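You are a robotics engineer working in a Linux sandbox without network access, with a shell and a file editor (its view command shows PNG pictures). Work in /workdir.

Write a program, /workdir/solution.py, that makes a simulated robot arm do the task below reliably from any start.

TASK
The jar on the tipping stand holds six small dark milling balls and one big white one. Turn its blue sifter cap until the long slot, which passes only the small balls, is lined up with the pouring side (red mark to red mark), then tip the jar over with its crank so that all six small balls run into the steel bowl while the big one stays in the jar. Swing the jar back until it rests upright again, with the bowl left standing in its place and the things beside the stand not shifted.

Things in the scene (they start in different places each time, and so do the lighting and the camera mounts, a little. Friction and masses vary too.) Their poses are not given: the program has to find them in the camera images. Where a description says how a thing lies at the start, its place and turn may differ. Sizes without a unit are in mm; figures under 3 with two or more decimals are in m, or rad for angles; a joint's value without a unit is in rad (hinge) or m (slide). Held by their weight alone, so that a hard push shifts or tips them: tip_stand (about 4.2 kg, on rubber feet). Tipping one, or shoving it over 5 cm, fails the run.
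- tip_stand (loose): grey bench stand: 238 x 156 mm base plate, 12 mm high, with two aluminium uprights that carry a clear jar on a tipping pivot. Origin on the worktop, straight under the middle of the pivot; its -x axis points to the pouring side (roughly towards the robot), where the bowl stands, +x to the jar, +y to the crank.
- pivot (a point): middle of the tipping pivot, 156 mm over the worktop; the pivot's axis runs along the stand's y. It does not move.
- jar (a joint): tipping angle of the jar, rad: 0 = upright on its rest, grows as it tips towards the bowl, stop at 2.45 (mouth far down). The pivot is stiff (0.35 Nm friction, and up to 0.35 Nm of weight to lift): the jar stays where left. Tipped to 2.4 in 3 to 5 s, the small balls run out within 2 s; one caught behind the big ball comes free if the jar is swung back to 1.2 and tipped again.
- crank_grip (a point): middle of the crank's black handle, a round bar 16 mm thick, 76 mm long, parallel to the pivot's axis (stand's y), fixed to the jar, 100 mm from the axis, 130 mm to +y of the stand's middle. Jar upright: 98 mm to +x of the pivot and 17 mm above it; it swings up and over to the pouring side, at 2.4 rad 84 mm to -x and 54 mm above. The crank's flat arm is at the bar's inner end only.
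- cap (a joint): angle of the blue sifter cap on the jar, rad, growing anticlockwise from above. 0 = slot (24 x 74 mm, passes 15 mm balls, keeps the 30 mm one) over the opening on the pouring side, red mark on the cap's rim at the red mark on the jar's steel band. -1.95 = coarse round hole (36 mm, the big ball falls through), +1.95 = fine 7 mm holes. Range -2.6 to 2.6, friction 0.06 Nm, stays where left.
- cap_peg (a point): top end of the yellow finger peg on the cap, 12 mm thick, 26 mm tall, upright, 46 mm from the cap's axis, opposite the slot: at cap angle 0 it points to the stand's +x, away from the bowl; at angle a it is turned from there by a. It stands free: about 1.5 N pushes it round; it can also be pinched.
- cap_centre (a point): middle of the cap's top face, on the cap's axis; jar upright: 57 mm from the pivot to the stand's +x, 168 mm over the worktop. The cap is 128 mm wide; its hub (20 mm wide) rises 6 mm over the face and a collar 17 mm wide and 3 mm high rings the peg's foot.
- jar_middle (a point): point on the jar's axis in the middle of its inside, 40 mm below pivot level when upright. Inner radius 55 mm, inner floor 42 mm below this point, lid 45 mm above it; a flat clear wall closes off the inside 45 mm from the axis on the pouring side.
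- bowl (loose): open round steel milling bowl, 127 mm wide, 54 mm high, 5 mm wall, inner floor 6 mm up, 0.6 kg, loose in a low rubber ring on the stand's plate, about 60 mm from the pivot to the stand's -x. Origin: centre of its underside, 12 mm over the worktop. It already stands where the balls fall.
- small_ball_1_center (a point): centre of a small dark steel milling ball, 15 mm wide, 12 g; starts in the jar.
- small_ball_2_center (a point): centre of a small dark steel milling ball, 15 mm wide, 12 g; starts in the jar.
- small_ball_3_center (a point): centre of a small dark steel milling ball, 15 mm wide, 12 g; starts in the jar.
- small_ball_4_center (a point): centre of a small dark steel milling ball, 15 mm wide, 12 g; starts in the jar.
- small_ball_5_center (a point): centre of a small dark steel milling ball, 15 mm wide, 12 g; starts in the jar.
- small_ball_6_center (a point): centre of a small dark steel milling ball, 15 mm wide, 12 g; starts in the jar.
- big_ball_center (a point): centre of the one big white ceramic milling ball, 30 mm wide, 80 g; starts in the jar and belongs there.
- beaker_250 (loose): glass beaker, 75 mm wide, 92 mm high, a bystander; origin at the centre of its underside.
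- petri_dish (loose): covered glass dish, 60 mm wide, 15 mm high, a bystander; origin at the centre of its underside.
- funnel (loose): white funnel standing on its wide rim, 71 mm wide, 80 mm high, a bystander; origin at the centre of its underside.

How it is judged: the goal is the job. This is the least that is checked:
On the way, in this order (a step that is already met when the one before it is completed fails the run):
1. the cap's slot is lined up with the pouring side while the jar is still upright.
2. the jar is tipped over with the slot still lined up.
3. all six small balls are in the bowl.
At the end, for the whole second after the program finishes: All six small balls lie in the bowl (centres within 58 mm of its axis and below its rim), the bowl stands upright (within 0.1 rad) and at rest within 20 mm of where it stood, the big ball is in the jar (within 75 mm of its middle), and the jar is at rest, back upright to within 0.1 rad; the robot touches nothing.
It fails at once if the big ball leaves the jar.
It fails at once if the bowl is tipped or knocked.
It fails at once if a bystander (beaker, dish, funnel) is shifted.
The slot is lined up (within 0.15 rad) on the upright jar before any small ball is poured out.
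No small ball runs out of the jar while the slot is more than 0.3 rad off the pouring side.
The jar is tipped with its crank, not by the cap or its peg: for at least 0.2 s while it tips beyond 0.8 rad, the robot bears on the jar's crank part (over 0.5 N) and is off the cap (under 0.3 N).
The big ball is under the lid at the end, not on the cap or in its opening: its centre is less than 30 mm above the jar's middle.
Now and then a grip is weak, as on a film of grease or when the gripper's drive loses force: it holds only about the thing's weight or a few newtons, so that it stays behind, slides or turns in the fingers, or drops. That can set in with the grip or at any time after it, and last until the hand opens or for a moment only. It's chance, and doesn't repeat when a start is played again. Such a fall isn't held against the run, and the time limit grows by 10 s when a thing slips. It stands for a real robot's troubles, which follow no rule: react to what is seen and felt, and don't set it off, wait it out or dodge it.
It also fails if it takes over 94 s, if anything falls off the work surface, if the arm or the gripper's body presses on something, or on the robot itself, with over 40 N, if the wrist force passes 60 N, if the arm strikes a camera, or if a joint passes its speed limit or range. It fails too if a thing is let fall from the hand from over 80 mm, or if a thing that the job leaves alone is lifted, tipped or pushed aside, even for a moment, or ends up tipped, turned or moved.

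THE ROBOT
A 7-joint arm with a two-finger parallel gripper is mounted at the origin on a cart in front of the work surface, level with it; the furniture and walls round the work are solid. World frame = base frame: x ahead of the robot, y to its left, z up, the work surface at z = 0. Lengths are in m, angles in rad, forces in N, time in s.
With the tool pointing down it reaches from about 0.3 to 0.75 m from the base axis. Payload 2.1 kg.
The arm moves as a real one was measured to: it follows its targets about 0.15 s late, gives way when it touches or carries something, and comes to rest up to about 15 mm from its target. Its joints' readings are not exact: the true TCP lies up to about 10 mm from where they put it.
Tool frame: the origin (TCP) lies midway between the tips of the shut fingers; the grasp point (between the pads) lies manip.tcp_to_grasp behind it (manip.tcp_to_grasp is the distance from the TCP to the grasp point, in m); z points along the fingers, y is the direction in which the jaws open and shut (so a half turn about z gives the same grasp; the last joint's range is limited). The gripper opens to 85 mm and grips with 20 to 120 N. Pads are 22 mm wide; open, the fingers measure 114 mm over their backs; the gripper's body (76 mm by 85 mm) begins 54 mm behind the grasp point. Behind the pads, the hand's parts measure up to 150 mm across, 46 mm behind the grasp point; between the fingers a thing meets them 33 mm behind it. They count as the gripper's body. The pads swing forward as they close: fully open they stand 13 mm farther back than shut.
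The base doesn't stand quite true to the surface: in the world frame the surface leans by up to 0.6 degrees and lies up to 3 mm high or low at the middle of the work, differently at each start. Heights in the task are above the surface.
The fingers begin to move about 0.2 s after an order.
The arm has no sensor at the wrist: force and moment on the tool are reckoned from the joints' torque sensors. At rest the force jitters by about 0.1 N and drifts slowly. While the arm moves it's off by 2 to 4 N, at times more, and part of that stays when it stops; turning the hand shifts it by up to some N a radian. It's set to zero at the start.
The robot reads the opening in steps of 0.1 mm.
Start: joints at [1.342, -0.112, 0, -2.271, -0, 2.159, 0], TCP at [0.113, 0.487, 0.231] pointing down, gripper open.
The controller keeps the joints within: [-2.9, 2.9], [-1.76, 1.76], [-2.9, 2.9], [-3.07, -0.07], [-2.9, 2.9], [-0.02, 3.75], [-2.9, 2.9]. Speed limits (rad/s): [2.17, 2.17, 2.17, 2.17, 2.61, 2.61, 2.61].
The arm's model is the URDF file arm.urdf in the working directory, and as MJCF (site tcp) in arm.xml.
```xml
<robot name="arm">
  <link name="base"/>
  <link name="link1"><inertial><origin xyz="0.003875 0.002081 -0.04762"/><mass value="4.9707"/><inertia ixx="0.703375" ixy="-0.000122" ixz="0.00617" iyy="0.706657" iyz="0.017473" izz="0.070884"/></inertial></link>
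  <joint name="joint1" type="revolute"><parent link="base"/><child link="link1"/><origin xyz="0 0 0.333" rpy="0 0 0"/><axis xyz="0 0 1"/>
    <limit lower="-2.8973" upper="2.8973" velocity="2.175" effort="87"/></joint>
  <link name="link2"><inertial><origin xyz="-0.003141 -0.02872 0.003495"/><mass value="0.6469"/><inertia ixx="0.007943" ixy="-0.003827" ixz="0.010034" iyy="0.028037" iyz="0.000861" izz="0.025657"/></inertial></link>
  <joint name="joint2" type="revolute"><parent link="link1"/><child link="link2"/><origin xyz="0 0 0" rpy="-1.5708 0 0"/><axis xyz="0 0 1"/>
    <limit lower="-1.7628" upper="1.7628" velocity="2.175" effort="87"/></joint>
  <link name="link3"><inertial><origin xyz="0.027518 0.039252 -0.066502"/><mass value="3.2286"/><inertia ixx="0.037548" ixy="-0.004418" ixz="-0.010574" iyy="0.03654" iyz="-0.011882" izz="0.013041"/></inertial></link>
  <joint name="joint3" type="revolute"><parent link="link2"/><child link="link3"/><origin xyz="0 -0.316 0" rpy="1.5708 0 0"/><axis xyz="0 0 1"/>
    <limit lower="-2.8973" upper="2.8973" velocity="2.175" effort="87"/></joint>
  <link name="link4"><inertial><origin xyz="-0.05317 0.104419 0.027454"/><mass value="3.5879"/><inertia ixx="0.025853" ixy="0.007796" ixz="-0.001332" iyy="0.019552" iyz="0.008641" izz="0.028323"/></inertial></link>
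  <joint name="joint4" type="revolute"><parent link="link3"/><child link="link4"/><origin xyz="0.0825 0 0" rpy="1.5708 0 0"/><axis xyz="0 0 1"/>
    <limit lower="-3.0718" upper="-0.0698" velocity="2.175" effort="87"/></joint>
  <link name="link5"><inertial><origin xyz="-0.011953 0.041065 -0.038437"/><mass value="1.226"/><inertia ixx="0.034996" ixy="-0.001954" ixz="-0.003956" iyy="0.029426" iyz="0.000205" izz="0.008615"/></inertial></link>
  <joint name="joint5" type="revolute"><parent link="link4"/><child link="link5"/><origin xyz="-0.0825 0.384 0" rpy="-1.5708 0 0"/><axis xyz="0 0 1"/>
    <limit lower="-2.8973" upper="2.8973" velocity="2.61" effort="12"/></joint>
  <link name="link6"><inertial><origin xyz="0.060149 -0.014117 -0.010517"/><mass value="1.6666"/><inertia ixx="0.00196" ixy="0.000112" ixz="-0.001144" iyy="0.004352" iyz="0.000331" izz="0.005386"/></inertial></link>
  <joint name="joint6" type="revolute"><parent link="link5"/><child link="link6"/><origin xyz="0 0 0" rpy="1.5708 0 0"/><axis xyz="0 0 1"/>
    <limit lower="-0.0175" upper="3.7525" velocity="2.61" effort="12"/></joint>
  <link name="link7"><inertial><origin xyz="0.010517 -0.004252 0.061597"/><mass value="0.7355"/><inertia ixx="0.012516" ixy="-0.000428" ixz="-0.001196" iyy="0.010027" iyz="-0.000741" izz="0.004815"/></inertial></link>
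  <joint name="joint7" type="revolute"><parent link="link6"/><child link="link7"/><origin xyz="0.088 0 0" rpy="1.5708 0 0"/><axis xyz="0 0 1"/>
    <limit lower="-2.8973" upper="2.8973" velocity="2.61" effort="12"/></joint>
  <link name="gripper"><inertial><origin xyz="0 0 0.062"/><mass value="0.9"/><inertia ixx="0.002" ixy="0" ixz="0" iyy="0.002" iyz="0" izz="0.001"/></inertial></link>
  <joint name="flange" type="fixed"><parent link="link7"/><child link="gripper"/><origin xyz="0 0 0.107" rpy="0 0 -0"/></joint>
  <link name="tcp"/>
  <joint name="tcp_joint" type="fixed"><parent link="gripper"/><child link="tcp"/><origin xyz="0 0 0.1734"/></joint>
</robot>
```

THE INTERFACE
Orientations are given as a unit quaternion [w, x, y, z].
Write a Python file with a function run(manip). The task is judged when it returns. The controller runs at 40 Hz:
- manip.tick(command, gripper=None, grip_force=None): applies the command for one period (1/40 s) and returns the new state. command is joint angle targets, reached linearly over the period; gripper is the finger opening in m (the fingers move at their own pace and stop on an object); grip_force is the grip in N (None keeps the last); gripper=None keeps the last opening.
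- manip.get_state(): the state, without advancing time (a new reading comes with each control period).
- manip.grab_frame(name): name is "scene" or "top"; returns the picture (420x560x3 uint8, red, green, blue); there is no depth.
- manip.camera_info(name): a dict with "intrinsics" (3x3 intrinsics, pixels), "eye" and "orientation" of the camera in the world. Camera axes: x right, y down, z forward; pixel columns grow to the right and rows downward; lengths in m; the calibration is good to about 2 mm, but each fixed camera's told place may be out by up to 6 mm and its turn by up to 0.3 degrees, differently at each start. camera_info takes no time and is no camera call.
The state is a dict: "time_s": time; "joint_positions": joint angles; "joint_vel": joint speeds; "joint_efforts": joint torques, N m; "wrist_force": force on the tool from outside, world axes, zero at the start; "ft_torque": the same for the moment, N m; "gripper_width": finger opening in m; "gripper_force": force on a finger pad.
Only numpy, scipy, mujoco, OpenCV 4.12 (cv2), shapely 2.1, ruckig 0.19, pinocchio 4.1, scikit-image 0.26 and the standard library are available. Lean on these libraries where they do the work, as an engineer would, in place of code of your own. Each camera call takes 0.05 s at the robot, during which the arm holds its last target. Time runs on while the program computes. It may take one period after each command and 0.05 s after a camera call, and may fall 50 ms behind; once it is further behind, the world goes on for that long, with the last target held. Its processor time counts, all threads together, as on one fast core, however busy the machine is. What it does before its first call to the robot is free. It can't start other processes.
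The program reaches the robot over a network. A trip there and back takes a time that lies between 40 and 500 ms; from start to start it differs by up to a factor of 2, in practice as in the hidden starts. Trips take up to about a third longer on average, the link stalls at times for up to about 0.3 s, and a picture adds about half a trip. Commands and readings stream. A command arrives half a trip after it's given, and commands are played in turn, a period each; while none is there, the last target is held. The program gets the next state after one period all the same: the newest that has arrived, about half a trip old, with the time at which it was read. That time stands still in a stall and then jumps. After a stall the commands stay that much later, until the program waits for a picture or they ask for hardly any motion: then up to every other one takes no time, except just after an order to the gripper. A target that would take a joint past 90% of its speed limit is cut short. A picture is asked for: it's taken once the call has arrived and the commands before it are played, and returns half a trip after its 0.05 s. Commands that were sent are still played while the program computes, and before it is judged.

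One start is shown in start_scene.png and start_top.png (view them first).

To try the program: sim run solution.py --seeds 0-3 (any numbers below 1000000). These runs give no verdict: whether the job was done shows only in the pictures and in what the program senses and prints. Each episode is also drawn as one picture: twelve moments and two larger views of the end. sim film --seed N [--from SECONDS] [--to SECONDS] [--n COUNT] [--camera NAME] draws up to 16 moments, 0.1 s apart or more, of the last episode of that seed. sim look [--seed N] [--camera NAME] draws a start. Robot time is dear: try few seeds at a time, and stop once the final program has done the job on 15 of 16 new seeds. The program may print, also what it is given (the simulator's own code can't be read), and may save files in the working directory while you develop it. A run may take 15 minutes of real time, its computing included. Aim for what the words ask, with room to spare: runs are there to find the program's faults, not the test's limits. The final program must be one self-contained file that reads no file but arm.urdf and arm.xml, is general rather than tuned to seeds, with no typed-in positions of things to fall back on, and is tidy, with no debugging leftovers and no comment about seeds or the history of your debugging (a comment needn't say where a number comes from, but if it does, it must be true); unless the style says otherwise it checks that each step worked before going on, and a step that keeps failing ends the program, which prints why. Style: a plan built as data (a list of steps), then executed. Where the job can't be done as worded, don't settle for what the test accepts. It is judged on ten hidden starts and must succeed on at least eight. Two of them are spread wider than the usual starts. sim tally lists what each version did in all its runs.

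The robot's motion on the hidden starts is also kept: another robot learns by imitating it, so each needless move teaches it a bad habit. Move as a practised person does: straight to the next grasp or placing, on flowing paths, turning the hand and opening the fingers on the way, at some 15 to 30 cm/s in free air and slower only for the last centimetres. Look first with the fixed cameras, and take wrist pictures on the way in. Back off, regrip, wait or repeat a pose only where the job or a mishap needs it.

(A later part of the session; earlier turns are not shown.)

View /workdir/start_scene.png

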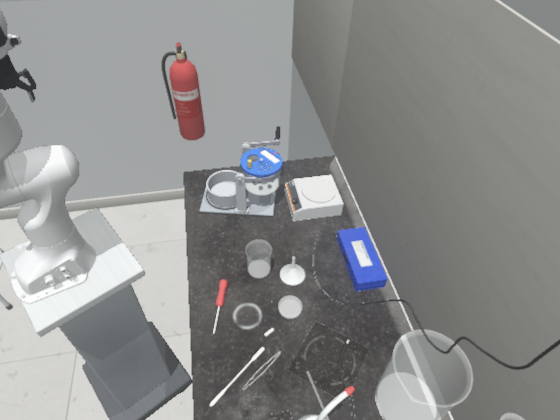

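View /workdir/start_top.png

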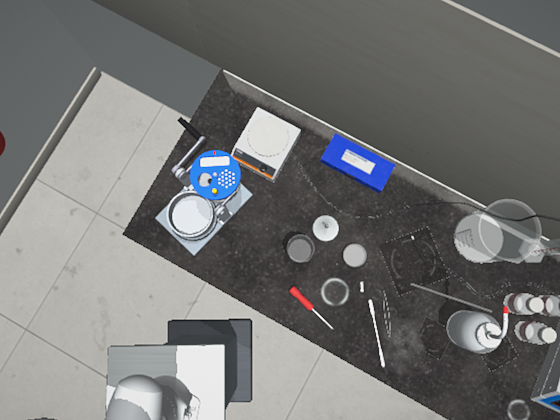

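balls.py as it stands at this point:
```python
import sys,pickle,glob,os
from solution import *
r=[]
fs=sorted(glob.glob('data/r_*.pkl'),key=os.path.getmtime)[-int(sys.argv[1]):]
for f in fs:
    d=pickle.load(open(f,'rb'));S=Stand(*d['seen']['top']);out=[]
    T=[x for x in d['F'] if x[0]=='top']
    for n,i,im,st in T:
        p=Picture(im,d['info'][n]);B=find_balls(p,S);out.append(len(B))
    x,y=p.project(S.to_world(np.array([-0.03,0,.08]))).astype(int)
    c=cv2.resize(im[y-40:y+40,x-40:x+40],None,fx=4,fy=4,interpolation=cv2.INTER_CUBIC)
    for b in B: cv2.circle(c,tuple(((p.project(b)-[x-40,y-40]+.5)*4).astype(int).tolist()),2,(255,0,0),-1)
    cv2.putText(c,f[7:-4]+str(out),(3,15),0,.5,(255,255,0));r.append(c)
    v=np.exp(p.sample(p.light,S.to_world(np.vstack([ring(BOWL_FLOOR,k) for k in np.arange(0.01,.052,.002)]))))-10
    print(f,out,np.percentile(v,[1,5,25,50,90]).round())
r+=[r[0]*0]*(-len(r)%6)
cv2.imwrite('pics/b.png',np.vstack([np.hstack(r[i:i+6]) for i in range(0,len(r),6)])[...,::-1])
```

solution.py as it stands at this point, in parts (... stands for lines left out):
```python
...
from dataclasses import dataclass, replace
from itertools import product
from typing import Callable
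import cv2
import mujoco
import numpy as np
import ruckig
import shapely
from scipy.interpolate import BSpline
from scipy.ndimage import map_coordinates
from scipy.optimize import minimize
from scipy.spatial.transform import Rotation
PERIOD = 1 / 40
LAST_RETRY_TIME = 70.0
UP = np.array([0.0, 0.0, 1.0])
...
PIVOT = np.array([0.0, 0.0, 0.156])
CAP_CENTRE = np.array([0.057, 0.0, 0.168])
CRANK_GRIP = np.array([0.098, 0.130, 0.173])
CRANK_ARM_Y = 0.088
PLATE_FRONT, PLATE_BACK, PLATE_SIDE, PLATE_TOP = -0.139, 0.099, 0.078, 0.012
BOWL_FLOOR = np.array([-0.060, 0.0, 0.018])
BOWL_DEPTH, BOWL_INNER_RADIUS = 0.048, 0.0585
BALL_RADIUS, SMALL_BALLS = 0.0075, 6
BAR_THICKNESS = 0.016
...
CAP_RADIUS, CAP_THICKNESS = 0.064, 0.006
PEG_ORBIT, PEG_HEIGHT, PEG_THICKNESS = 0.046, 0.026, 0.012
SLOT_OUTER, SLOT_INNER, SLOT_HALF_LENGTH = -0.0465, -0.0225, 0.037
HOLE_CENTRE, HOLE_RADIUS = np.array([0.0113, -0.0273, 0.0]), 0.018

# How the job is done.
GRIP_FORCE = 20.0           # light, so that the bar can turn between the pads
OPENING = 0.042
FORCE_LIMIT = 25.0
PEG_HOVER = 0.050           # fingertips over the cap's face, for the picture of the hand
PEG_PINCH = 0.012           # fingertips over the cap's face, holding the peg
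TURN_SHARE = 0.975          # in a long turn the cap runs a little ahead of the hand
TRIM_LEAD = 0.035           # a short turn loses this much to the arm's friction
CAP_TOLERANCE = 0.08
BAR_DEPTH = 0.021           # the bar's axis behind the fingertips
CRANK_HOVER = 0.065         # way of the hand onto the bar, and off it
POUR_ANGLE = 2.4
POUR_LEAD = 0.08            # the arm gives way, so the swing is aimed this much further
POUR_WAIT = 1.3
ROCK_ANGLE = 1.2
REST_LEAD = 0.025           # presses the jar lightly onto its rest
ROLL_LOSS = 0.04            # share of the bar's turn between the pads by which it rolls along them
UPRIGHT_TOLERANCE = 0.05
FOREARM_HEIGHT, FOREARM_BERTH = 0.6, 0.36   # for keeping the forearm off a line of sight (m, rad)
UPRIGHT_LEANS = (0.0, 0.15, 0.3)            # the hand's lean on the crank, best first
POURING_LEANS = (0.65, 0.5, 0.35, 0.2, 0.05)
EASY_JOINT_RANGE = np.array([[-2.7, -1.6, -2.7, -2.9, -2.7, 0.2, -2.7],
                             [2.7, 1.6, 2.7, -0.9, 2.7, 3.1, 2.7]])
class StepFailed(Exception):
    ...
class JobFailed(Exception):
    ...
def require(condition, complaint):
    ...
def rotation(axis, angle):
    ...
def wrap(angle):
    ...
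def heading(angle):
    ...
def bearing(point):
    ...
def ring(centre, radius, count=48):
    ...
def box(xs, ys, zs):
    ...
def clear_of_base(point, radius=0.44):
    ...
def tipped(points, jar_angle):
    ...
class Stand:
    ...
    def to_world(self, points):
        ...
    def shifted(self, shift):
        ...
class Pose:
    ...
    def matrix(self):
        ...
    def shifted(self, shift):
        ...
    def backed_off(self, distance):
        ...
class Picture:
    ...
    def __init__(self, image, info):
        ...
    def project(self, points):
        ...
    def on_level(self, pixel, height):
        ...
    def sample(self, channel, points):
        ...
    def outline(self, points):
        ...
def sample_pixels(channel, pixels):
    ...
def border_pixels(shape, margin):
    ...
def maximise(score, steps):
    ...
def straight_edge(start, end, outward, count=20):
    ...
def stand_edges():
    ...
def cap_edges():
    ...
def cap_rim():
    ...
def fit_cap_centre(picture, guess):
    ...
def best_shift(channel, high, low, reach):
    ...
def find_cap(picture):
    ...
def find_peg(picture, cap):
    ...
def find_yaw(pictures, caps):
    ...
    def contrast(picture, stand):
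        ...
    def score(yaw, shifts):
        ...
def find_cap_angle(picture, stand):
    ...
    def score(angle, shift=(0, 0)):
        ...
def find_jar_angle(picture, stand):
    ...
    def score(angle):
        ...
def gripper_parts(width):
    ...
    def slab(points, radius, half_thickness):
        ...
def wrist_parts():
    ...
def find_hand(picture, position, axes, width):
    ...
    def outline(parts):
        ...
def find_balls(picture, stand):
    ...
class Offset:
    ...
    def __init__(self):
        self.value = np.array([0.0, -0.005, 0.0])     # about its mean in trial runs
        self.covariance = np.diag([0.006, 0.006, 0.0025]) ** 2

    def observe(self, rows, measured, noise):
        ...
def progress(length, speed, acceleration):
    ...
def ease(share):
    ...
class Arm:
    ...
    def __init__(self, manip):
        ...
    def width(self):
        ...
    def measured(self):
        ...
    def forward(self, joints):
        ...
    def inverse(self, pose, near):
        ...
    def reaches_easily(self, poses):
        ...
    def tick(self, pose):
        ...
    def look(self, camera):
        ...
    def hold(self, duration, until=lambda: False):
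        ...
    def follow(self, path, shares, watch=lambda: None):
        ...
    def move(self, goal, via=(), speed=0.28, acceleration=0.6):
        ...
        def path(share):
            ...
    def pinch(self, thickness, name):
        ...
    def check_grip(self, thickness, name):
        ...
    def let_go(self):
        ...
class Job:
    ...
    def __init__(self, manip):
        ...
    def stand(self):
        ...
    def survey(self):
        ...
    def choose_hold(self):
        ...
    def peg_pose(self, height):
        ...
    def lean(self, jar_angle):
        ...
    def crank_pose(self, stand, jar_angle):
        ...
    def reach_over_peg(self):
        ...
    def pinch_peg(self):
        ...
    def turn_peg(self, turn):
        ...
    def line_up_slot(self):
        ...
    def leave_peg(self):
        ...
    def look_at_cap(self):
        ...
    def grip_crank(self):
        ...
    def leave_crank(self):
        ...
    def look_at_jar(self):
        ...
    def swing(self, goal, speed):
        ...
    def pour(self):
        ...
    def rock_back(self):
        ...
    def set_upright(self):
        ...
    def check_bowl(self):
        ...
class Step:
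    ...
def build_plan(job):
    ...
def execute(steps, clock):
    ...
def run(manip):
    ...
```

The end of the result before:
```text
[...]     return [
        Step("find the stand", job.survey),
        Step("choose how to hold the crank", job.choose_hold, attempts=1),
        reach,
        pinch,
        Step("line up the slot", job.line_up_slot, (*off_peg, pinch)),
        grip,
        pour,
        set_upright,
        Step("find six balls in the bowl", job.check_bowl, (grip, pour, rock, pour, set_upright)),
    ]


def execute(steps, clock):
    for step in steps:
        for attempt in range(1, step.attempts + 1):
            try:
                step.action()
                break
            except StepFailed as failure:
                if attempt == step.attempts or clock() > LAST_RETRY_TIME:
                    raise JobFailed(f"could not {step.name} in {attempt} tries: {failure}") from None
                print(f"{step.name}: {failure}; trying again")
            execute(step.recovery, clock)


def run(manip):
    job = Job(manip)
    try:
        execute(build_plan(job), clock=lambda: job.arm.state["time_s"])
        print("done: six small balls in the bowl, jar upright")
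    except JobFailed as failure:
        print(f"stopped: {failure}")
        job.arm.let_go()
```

```bash
cd /workdir; sed -i 's/np.array(\[0.0, -0.005, 0.0\])     #/np.array([0.0, -0.006, 0.002])   #/; s/^PEG_PINCH = 0.012/PEG_PINCH = 0.011/' solution.py; grep -n "0.002\])  \|^PEG_PINCH" solution.py
cat > fin.py <<'E'
import pickle,glob,os
from solution import *
for f in sorted(glob.glob('data/r_*.pkl'),key=os.path.getmtime):
    d=pickle.load(open(f,'rb'));S=Stand(*d['seen']['top']);p=Picture(d['F'][-2][2],d['info']['top']);q=Picture(d['F'][-1][2],d['info']['scene'])
    c=fit_cap_centre(p,S.cap)[0];y=find_yaw([p,q],[c,fit_cap_centre(q,d['seen']['scene'][0])[0]])
    print(f,'cap %.3f'%find_cap_angle(p,S),'shift',((c-S.cap)*1e3).round(1)[:2],'dyaw %.3f'%(y-S.yaw),len(find_balls(p,S)))
E
python3 fin.py; sim run solution.py --seeds 100-107
```

```text
46:PEG_PINCH = 0.011           # fingertips over the cap's face, holding the peg
398:        self.value = np.array([0.0, -0.006, 0.002])   # about its mean in trial runs
data/r_613_75.pkl cap -0.017 shift [0.  0.4] dyaw 0.007 6
data/r_576_158.pkl cap -0.016 shift [-0.   0.4] dyaw -0.002 6
data/r_459_313.pkl cap -0.044 shift [-0.4  0.4] dyaw 0.003 6
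data/r_476_273.pkl cap -0.015 shift [-0.  -0.4] dyaw -0.001 6
data/r_564_212.pkl cap 0.047 shift [-0.4  0. ] dyaw 0.001 6
data/r_512_188.pkl cap 0.039 shift [-0.4  0. ] dyaw 0.001 6
data/r_591_90.pkl cap 0.069 shift [0. 0.] dyaw 0.002 6
data/r_550_204.pkl cap 0.015 shift [-0.4  0. ] dyaw 0.001 6
data/r_520_210.pkl cap 0.000 shift [0.  0.4] dyaw 0.002 6
data/r_523_206.pkl cap 0.026 shift [0. 0.] dyaw 0.000 6
data/r_457_303.pkl cap -0.061 shift [-0.4 -0. ] dyaw 0.000 6
data/r_540_257.pkl cap 0.038 shift [0. 0.] dyaw -0.006 6
data/r_548_199.pkl cap 0.014 shift [-0.4 -0. ] dyaw 0.000 6
data/r_590_104.pkl cap 0.004 shift [-0.4 -0. ] dyaw -0.001 6
data/r_522_272.pkl cap 0.036 shift [-0.4  0. ] dyaw 0.004 6
data/r_562_140.pkl cap 0.021 shift [0.  0.4] dyaw 0.003 6
data/r_590_109.pkl cap 0.013 shift [0.  0.4] dyaw 0.000 6
data/r_545_168.pkl cap -0.025 shift [-0.  -0.4] dyaw -0.002 6
data/r_540_158.pkl cap -0.013 shift [0. 0.] dyaw 0.000 6
data/r_534_227.pkl cap 0.038 shift [ 0. -0.] dyaw -0.000 6
seed 100: ran (24.43 s, 0.09 s of it while the program computed)
  peaks (forces smoothed over 0.04 s; joint_speed as a share of its limit): {'wrist_N': 12.31, 'joint_speed': 0.54}
  printed:
    done: six small balls in the bowl, jar upright
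seed 101: ran (25.17 s, 0.14 s of it while the program computed)
  peaks (forces smoothed over 0.04 s; joint_speed as a share of its limit): {'wrist_N': 11.14, 'joint_speed': 0.48}
  printed:
    done: six small balls in the bowl, jar upright
seed 102: ran (23.28 s, 0.07 s of it while the program computed)
  peaks (forces smoothed over 0.04 s; joint_speed as a share of its limit): {'wrist_N': 11.68, 'joint_speed': 0.52}
  printed:
    done: six small balls in the bowl, jar upright
seed 103: ran (25.95 s, 0.08 s of it while the program computed)
  peaks (forces smoothed over 0.04 s; joint_speed as a share of its limit): {'wrist_N': 11.36, 'joint_speed': 0.55}
  printed:
    done: six small balls in the bowl, jar upright
seed 104: ran (24.37 s, 0.08 s of it while the program computed)
  peaks (forces smoothed over 0.04 s; joint_speed as a share of its limit): {'wrist_N': 12.99, 'joint_speed': 0.49}
  printed:
    done: six small balls in the bowl, jar upright
seed 105: ran (24.82 s, 0.1 s of it while the program computed)
  peaks (forces smoothed over 0.04 s; joint_speed as a share of its limit): {'wrist_N': 14.39, 'joint_speed': 0.5}
  printed:
    done: six small balls in the bowl, jar upright
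seed 106: ran (24.7 s, 0.07 s of it while the program computed)
  peaks (forces smoothed over 0.04 s; joint_speed as a share of its limit): {'wrist_N': 11.82, 'joint_speed': 0.54}
  printed:
    done: six small balls in the bowl, jar upright
seed 107: ran (23.87 s, 0.14 s of it while the program computed)
  peaks (forces smoothed over 0.04 s; joint_speed as a share of its limit): {'wrist_N': 12.37, 'joint_speed': 0.5}
  printed:
    done: six small balls in the bowl, jar upright
seed 100 drawn, picture: /workdir/pics/film_40_100.png
seed 101 drawn, picture: /workdir/pics/film_40_101.png
seed 102 drawn, picture: /workdir/pics/film_40_102.png
seed 103 drawn, picture: /workdir/pics/film_40_103.png
seed 104 drawn, picture: /workdir/pics/film_40_104.png
seed 105 drawn, picture: /workdir/pics/film_40_105.png
seed 106 drawn, picture: /workdir/pics/film_40_106.png
seed 107 drawn, picture: /workdir/pics/film_40_107.png
8 run
```

```bash
cd /workdir; sim run solution.py --seeds 108-115 | grep -v drawn
cat > ends.py <<'E'
import cv2,glob,numpy as np
r=[]
for s in range(100,116):
    im=cv2.imread(sorted(glob.glob(f'pics/film_*_{s}.png'))[-1])[675:,:600]
    m=cv2.inRange(cv2.cvtColor(im,cv2.COLOR_BGR2HSV),(100,120,80),(113,255,255));m[:,330:]=0
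    k,l,st,c=cv2.connectedComponentsWithStats(m);x,y=c[1+st[1:,4].argmax()].astype(int)
    c=cv2.resize(im[y-45:y+85,x-80:x+50],None,fx=3,fy=3,interpolation=cv2.INTER_CUBIC);cv2.putText(c,str(s),(3,18),0,.6,(0,255,255));r.append(c)
cv2.imwrite('pics/e.png',np.vstack([np.hstack(r[i:i+4]) for i in range(0,16,4)]))
E
python3 ends.py; sim tally
```

View /workdir/pics/e.png

```text
seed 108: ran (24.88 s, 0.09 s of it while the program computed)
  peaks (forces smoothed over 0.04 s; joint_speed as a share of its limit): {'wrist_N': 11.24, 'joint_speed': 0.54}
  printed:
    done: six small balls in the bowl, jar upright
seed 109: ran (24.26 s, 0.09 s of it while the program computed)
  peaks (forces smoothed over 0.04 s; joint_speed as a share of its limit): {'wrist_N': 12.02, 'joint_speed': 0.5}
  printed:
    done: six small balls in the bowl, jar upright
seed 110: ran (23.1 s, 0.1 s of it while the program computed)
  peaks (forces smoothed over 0.04 s; joint_speed as a share of its limit): {'wrist_N': 14.55, 'joint_speed': 0.6}
  printed:
    done: six small balls in the bowl, jar upright
seed 111: ran (24.61 s, 0.12 s of it while the program computed)
  peaks (forces smoothed over 0.04 s; joint_speed as a share of its limit): {'wrist_N': 14.47, 'joint_speed': 0.51}
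  printed:
    done: six small balls in the bowl, jar upright
seed 112: ran (24.06 s, 0.09 s of it while the program computed)
  peaks (forces smoothed over 0.04 s; joint_speed as a share of its limit): {'wrist_N': 12.05, 'joint_speed': 0.51}
  printed:
    done: six small balls in the bowl, jar upright
seed 113: ran (24.26 s, 0.1 s of it while the program computed)
  peaks (forces smoothed over 0.04 s; joint_speed as a share of its limit): {'wrist_N': 11.43, 'joint_speed': 0.47}
  printed:
    done: six small balls in the bowl, jar upright
seed 114: ran (24.88 s, 0.11 s of it while the program computed)
  peaks (forces smoothed over 0.04 s; joint_speed as a share of its limit): {'wrist_N': 12.74, 'joint_speed': 0.49}
  printed:
    done: six small balls in the bowl, jar upright
seed 115: ran (24.23 s, 0.08 s of it while the program computed)
  peaks (forces smoothed over 0.04 s; joint_speed as a share of its limit): {'wrist_N': 13.85, 'joint_speed': 0.48}
  printed:
    done: six small balls in the bowl, jar upright
8 run
version 1, cap.py: 8 runs, on seeds 0-7; peak wrist force 0 N, highest fall 0 mm, largest shift of a thing to be left alone 0 mm
version 2, probe.py: 3 runs, on seeds 0-2; peak wrist force 14 N, highest fall 0 mm, largest shift of a thing to be left alone 0 mm
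version 3, dev.py: 3 runs, on seeds 0-2; peak wrist force 14 N, highest fall 152 mm, largest shift of a thing to be left alone 0 mm
version 4, dev.py: 6 runs, on seeds 3-8; peak wrist force 14 N, highest fall 150 mm, largest shift of a thing to be left alone 0 mm
version 5, dev.py: 6 runs, on seeds 7,9-13; peak wrist force 13 N, highest fall 182 mm, largest shift of a thing to be left alone 0 mm
version 6, devA.py: 1 runs, on seeds 14; peak wrist force 14 N, highest fall 136 mm, largest shift of a thing to be left alone 0 mm
version 7, devB.py: 1 runs, on seeds 15; peak wrist force 11 N, highest fall 133 mm, largest shift of a thing to be left alone 0 mm
version 8, devC.py: 1 runs, on seeds 16; peak wrist force 14 N, highest fall 137 mm, largest shift of a thing to be left alone 0 mm
version 9, dev.py: 3 runs, on seeds 17-19; peak wrist force 13 N, highest fall 150 mm, largest shift of a thing to be left alone 0 mm
version 10, solution.py as it stands: 16 runs, on seeds 100-115; peak wrist force 15 N, highest fall 195 mm, largest shift of a thing to be left alone 0 mm
```

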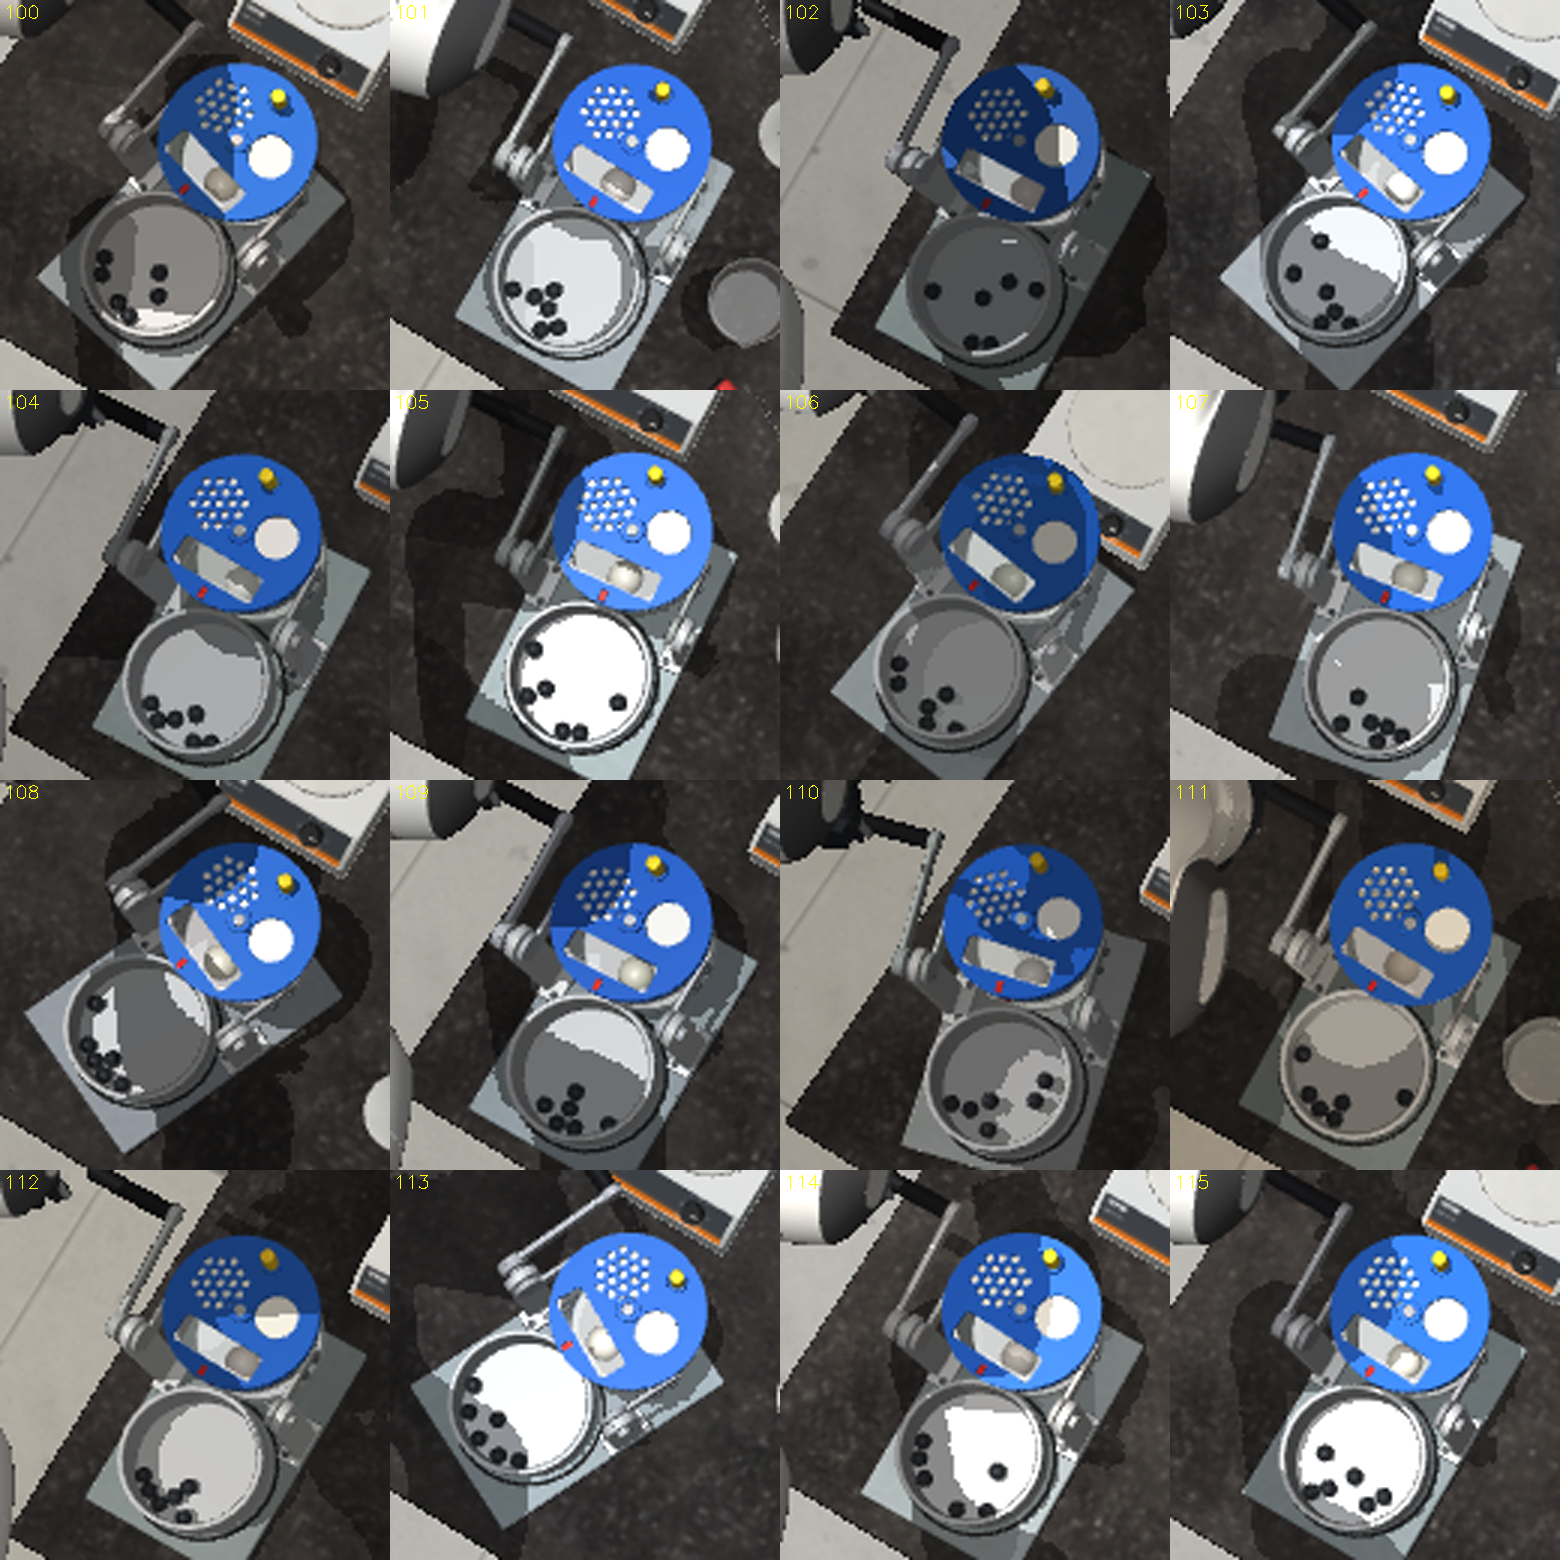

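```bash
cd /workdir; sim film --seed 105 --from 14 --to 22 --n 12 --camera scene; grep -n -i "seed\|debug" solution.py; awk 'length>120' solution.py; python3 -m pyflakes solution.py 2>&1 | head -3
```

```text
picture: /workdir/pics/part_0_105.png
```

```bash
cd /workdir; python3 - <<'E'
import cv2,glob,numpy as np
im=cv2.imread('pics/part_0_105.png');print(im.shape)
h,w=im.shape[:2];W=w//4;H=h//3
r=[cv2.resize(im[j*H+int(.12*H):j*H+int(.56*H),i*W+int(.29*W):i*W+int(.56*W)],(400,490),interpolation=cv2.INTER_CUBIC) for j in range(3) for i in range(4)]
cv2.imwrite('pics/z.png',np.vstack([np.hstack(r[i:i+4]) for i in(0,4,8)]))
E
```

View /workdir/pics/z.png

```text
(675, 1200, 3)
```

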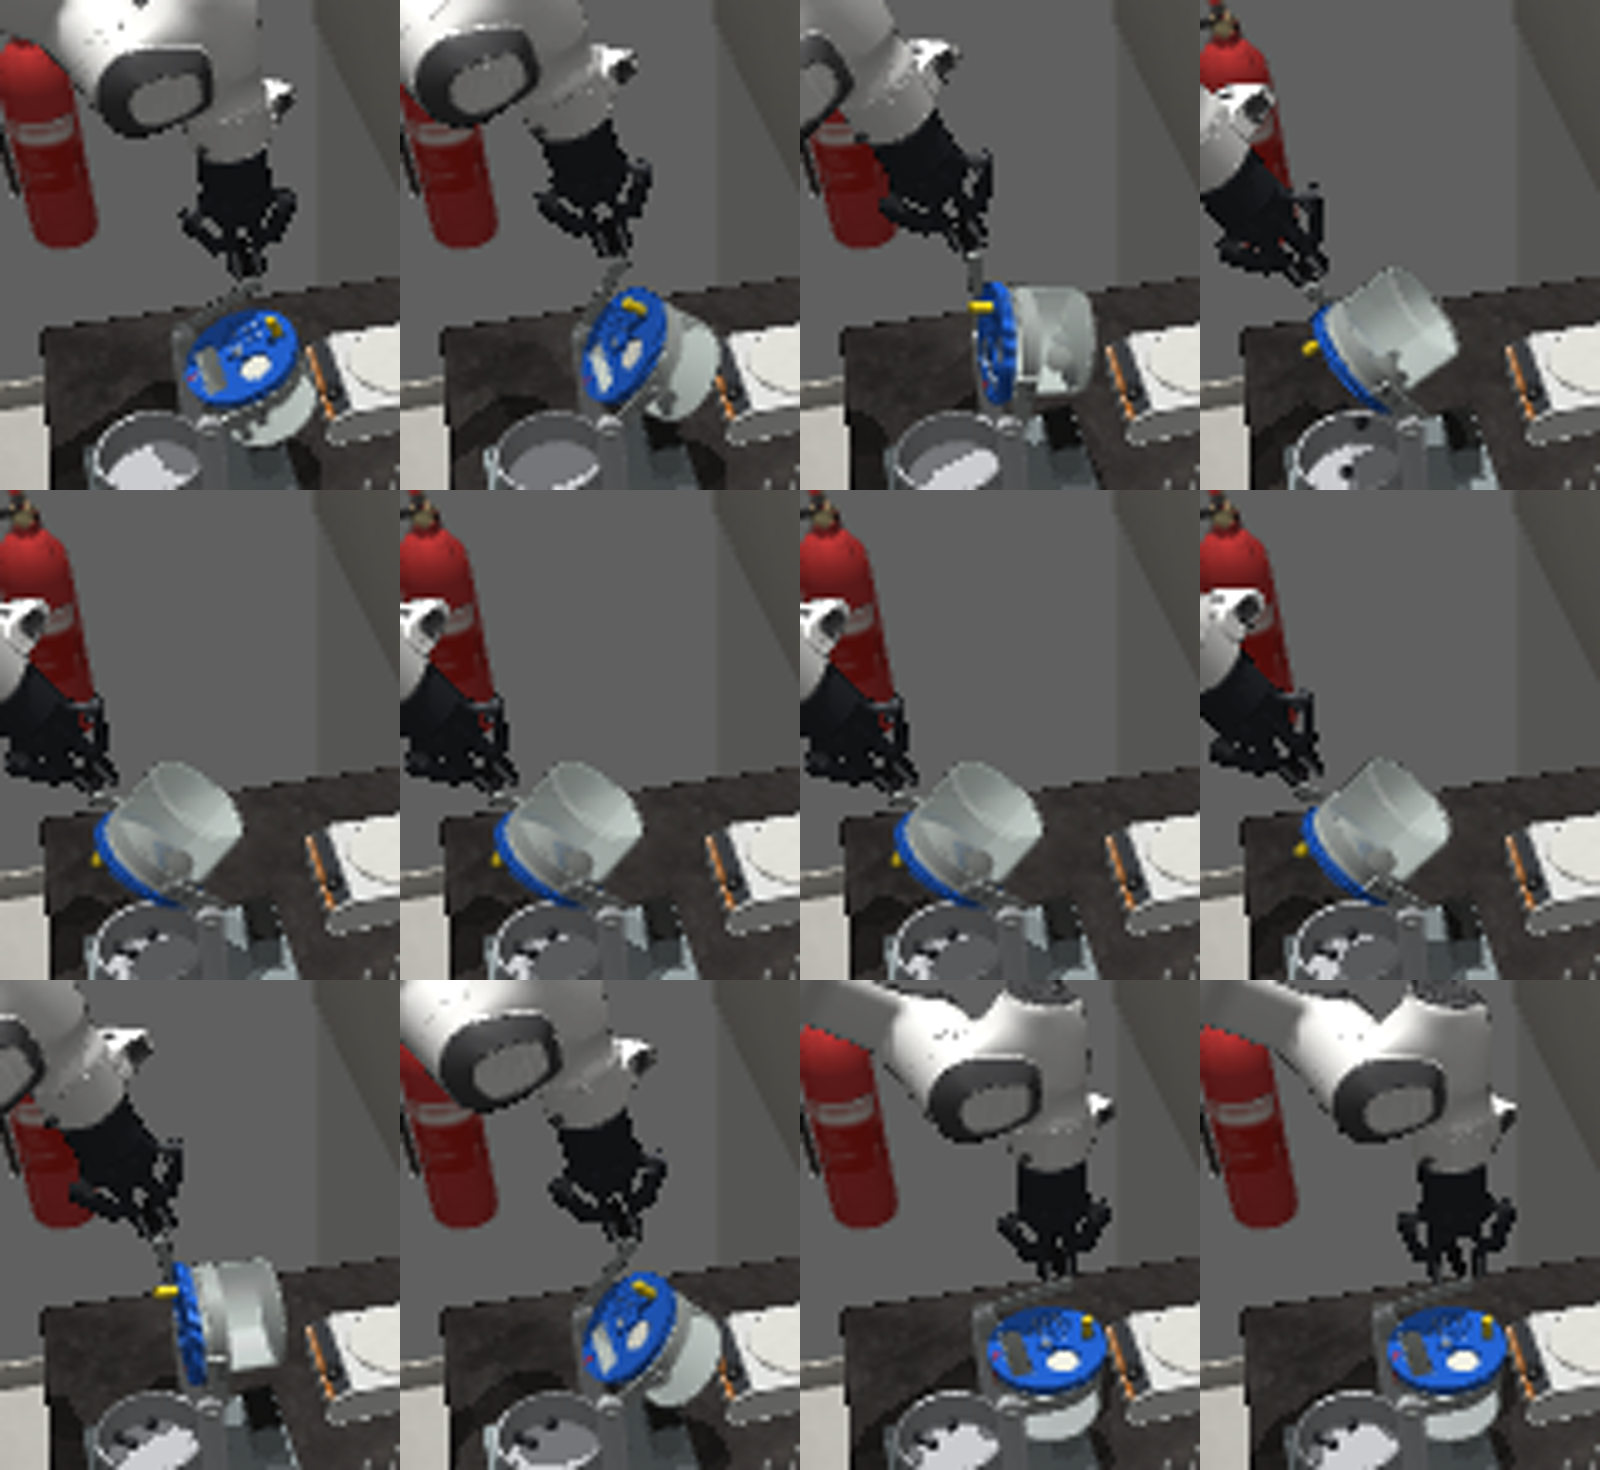

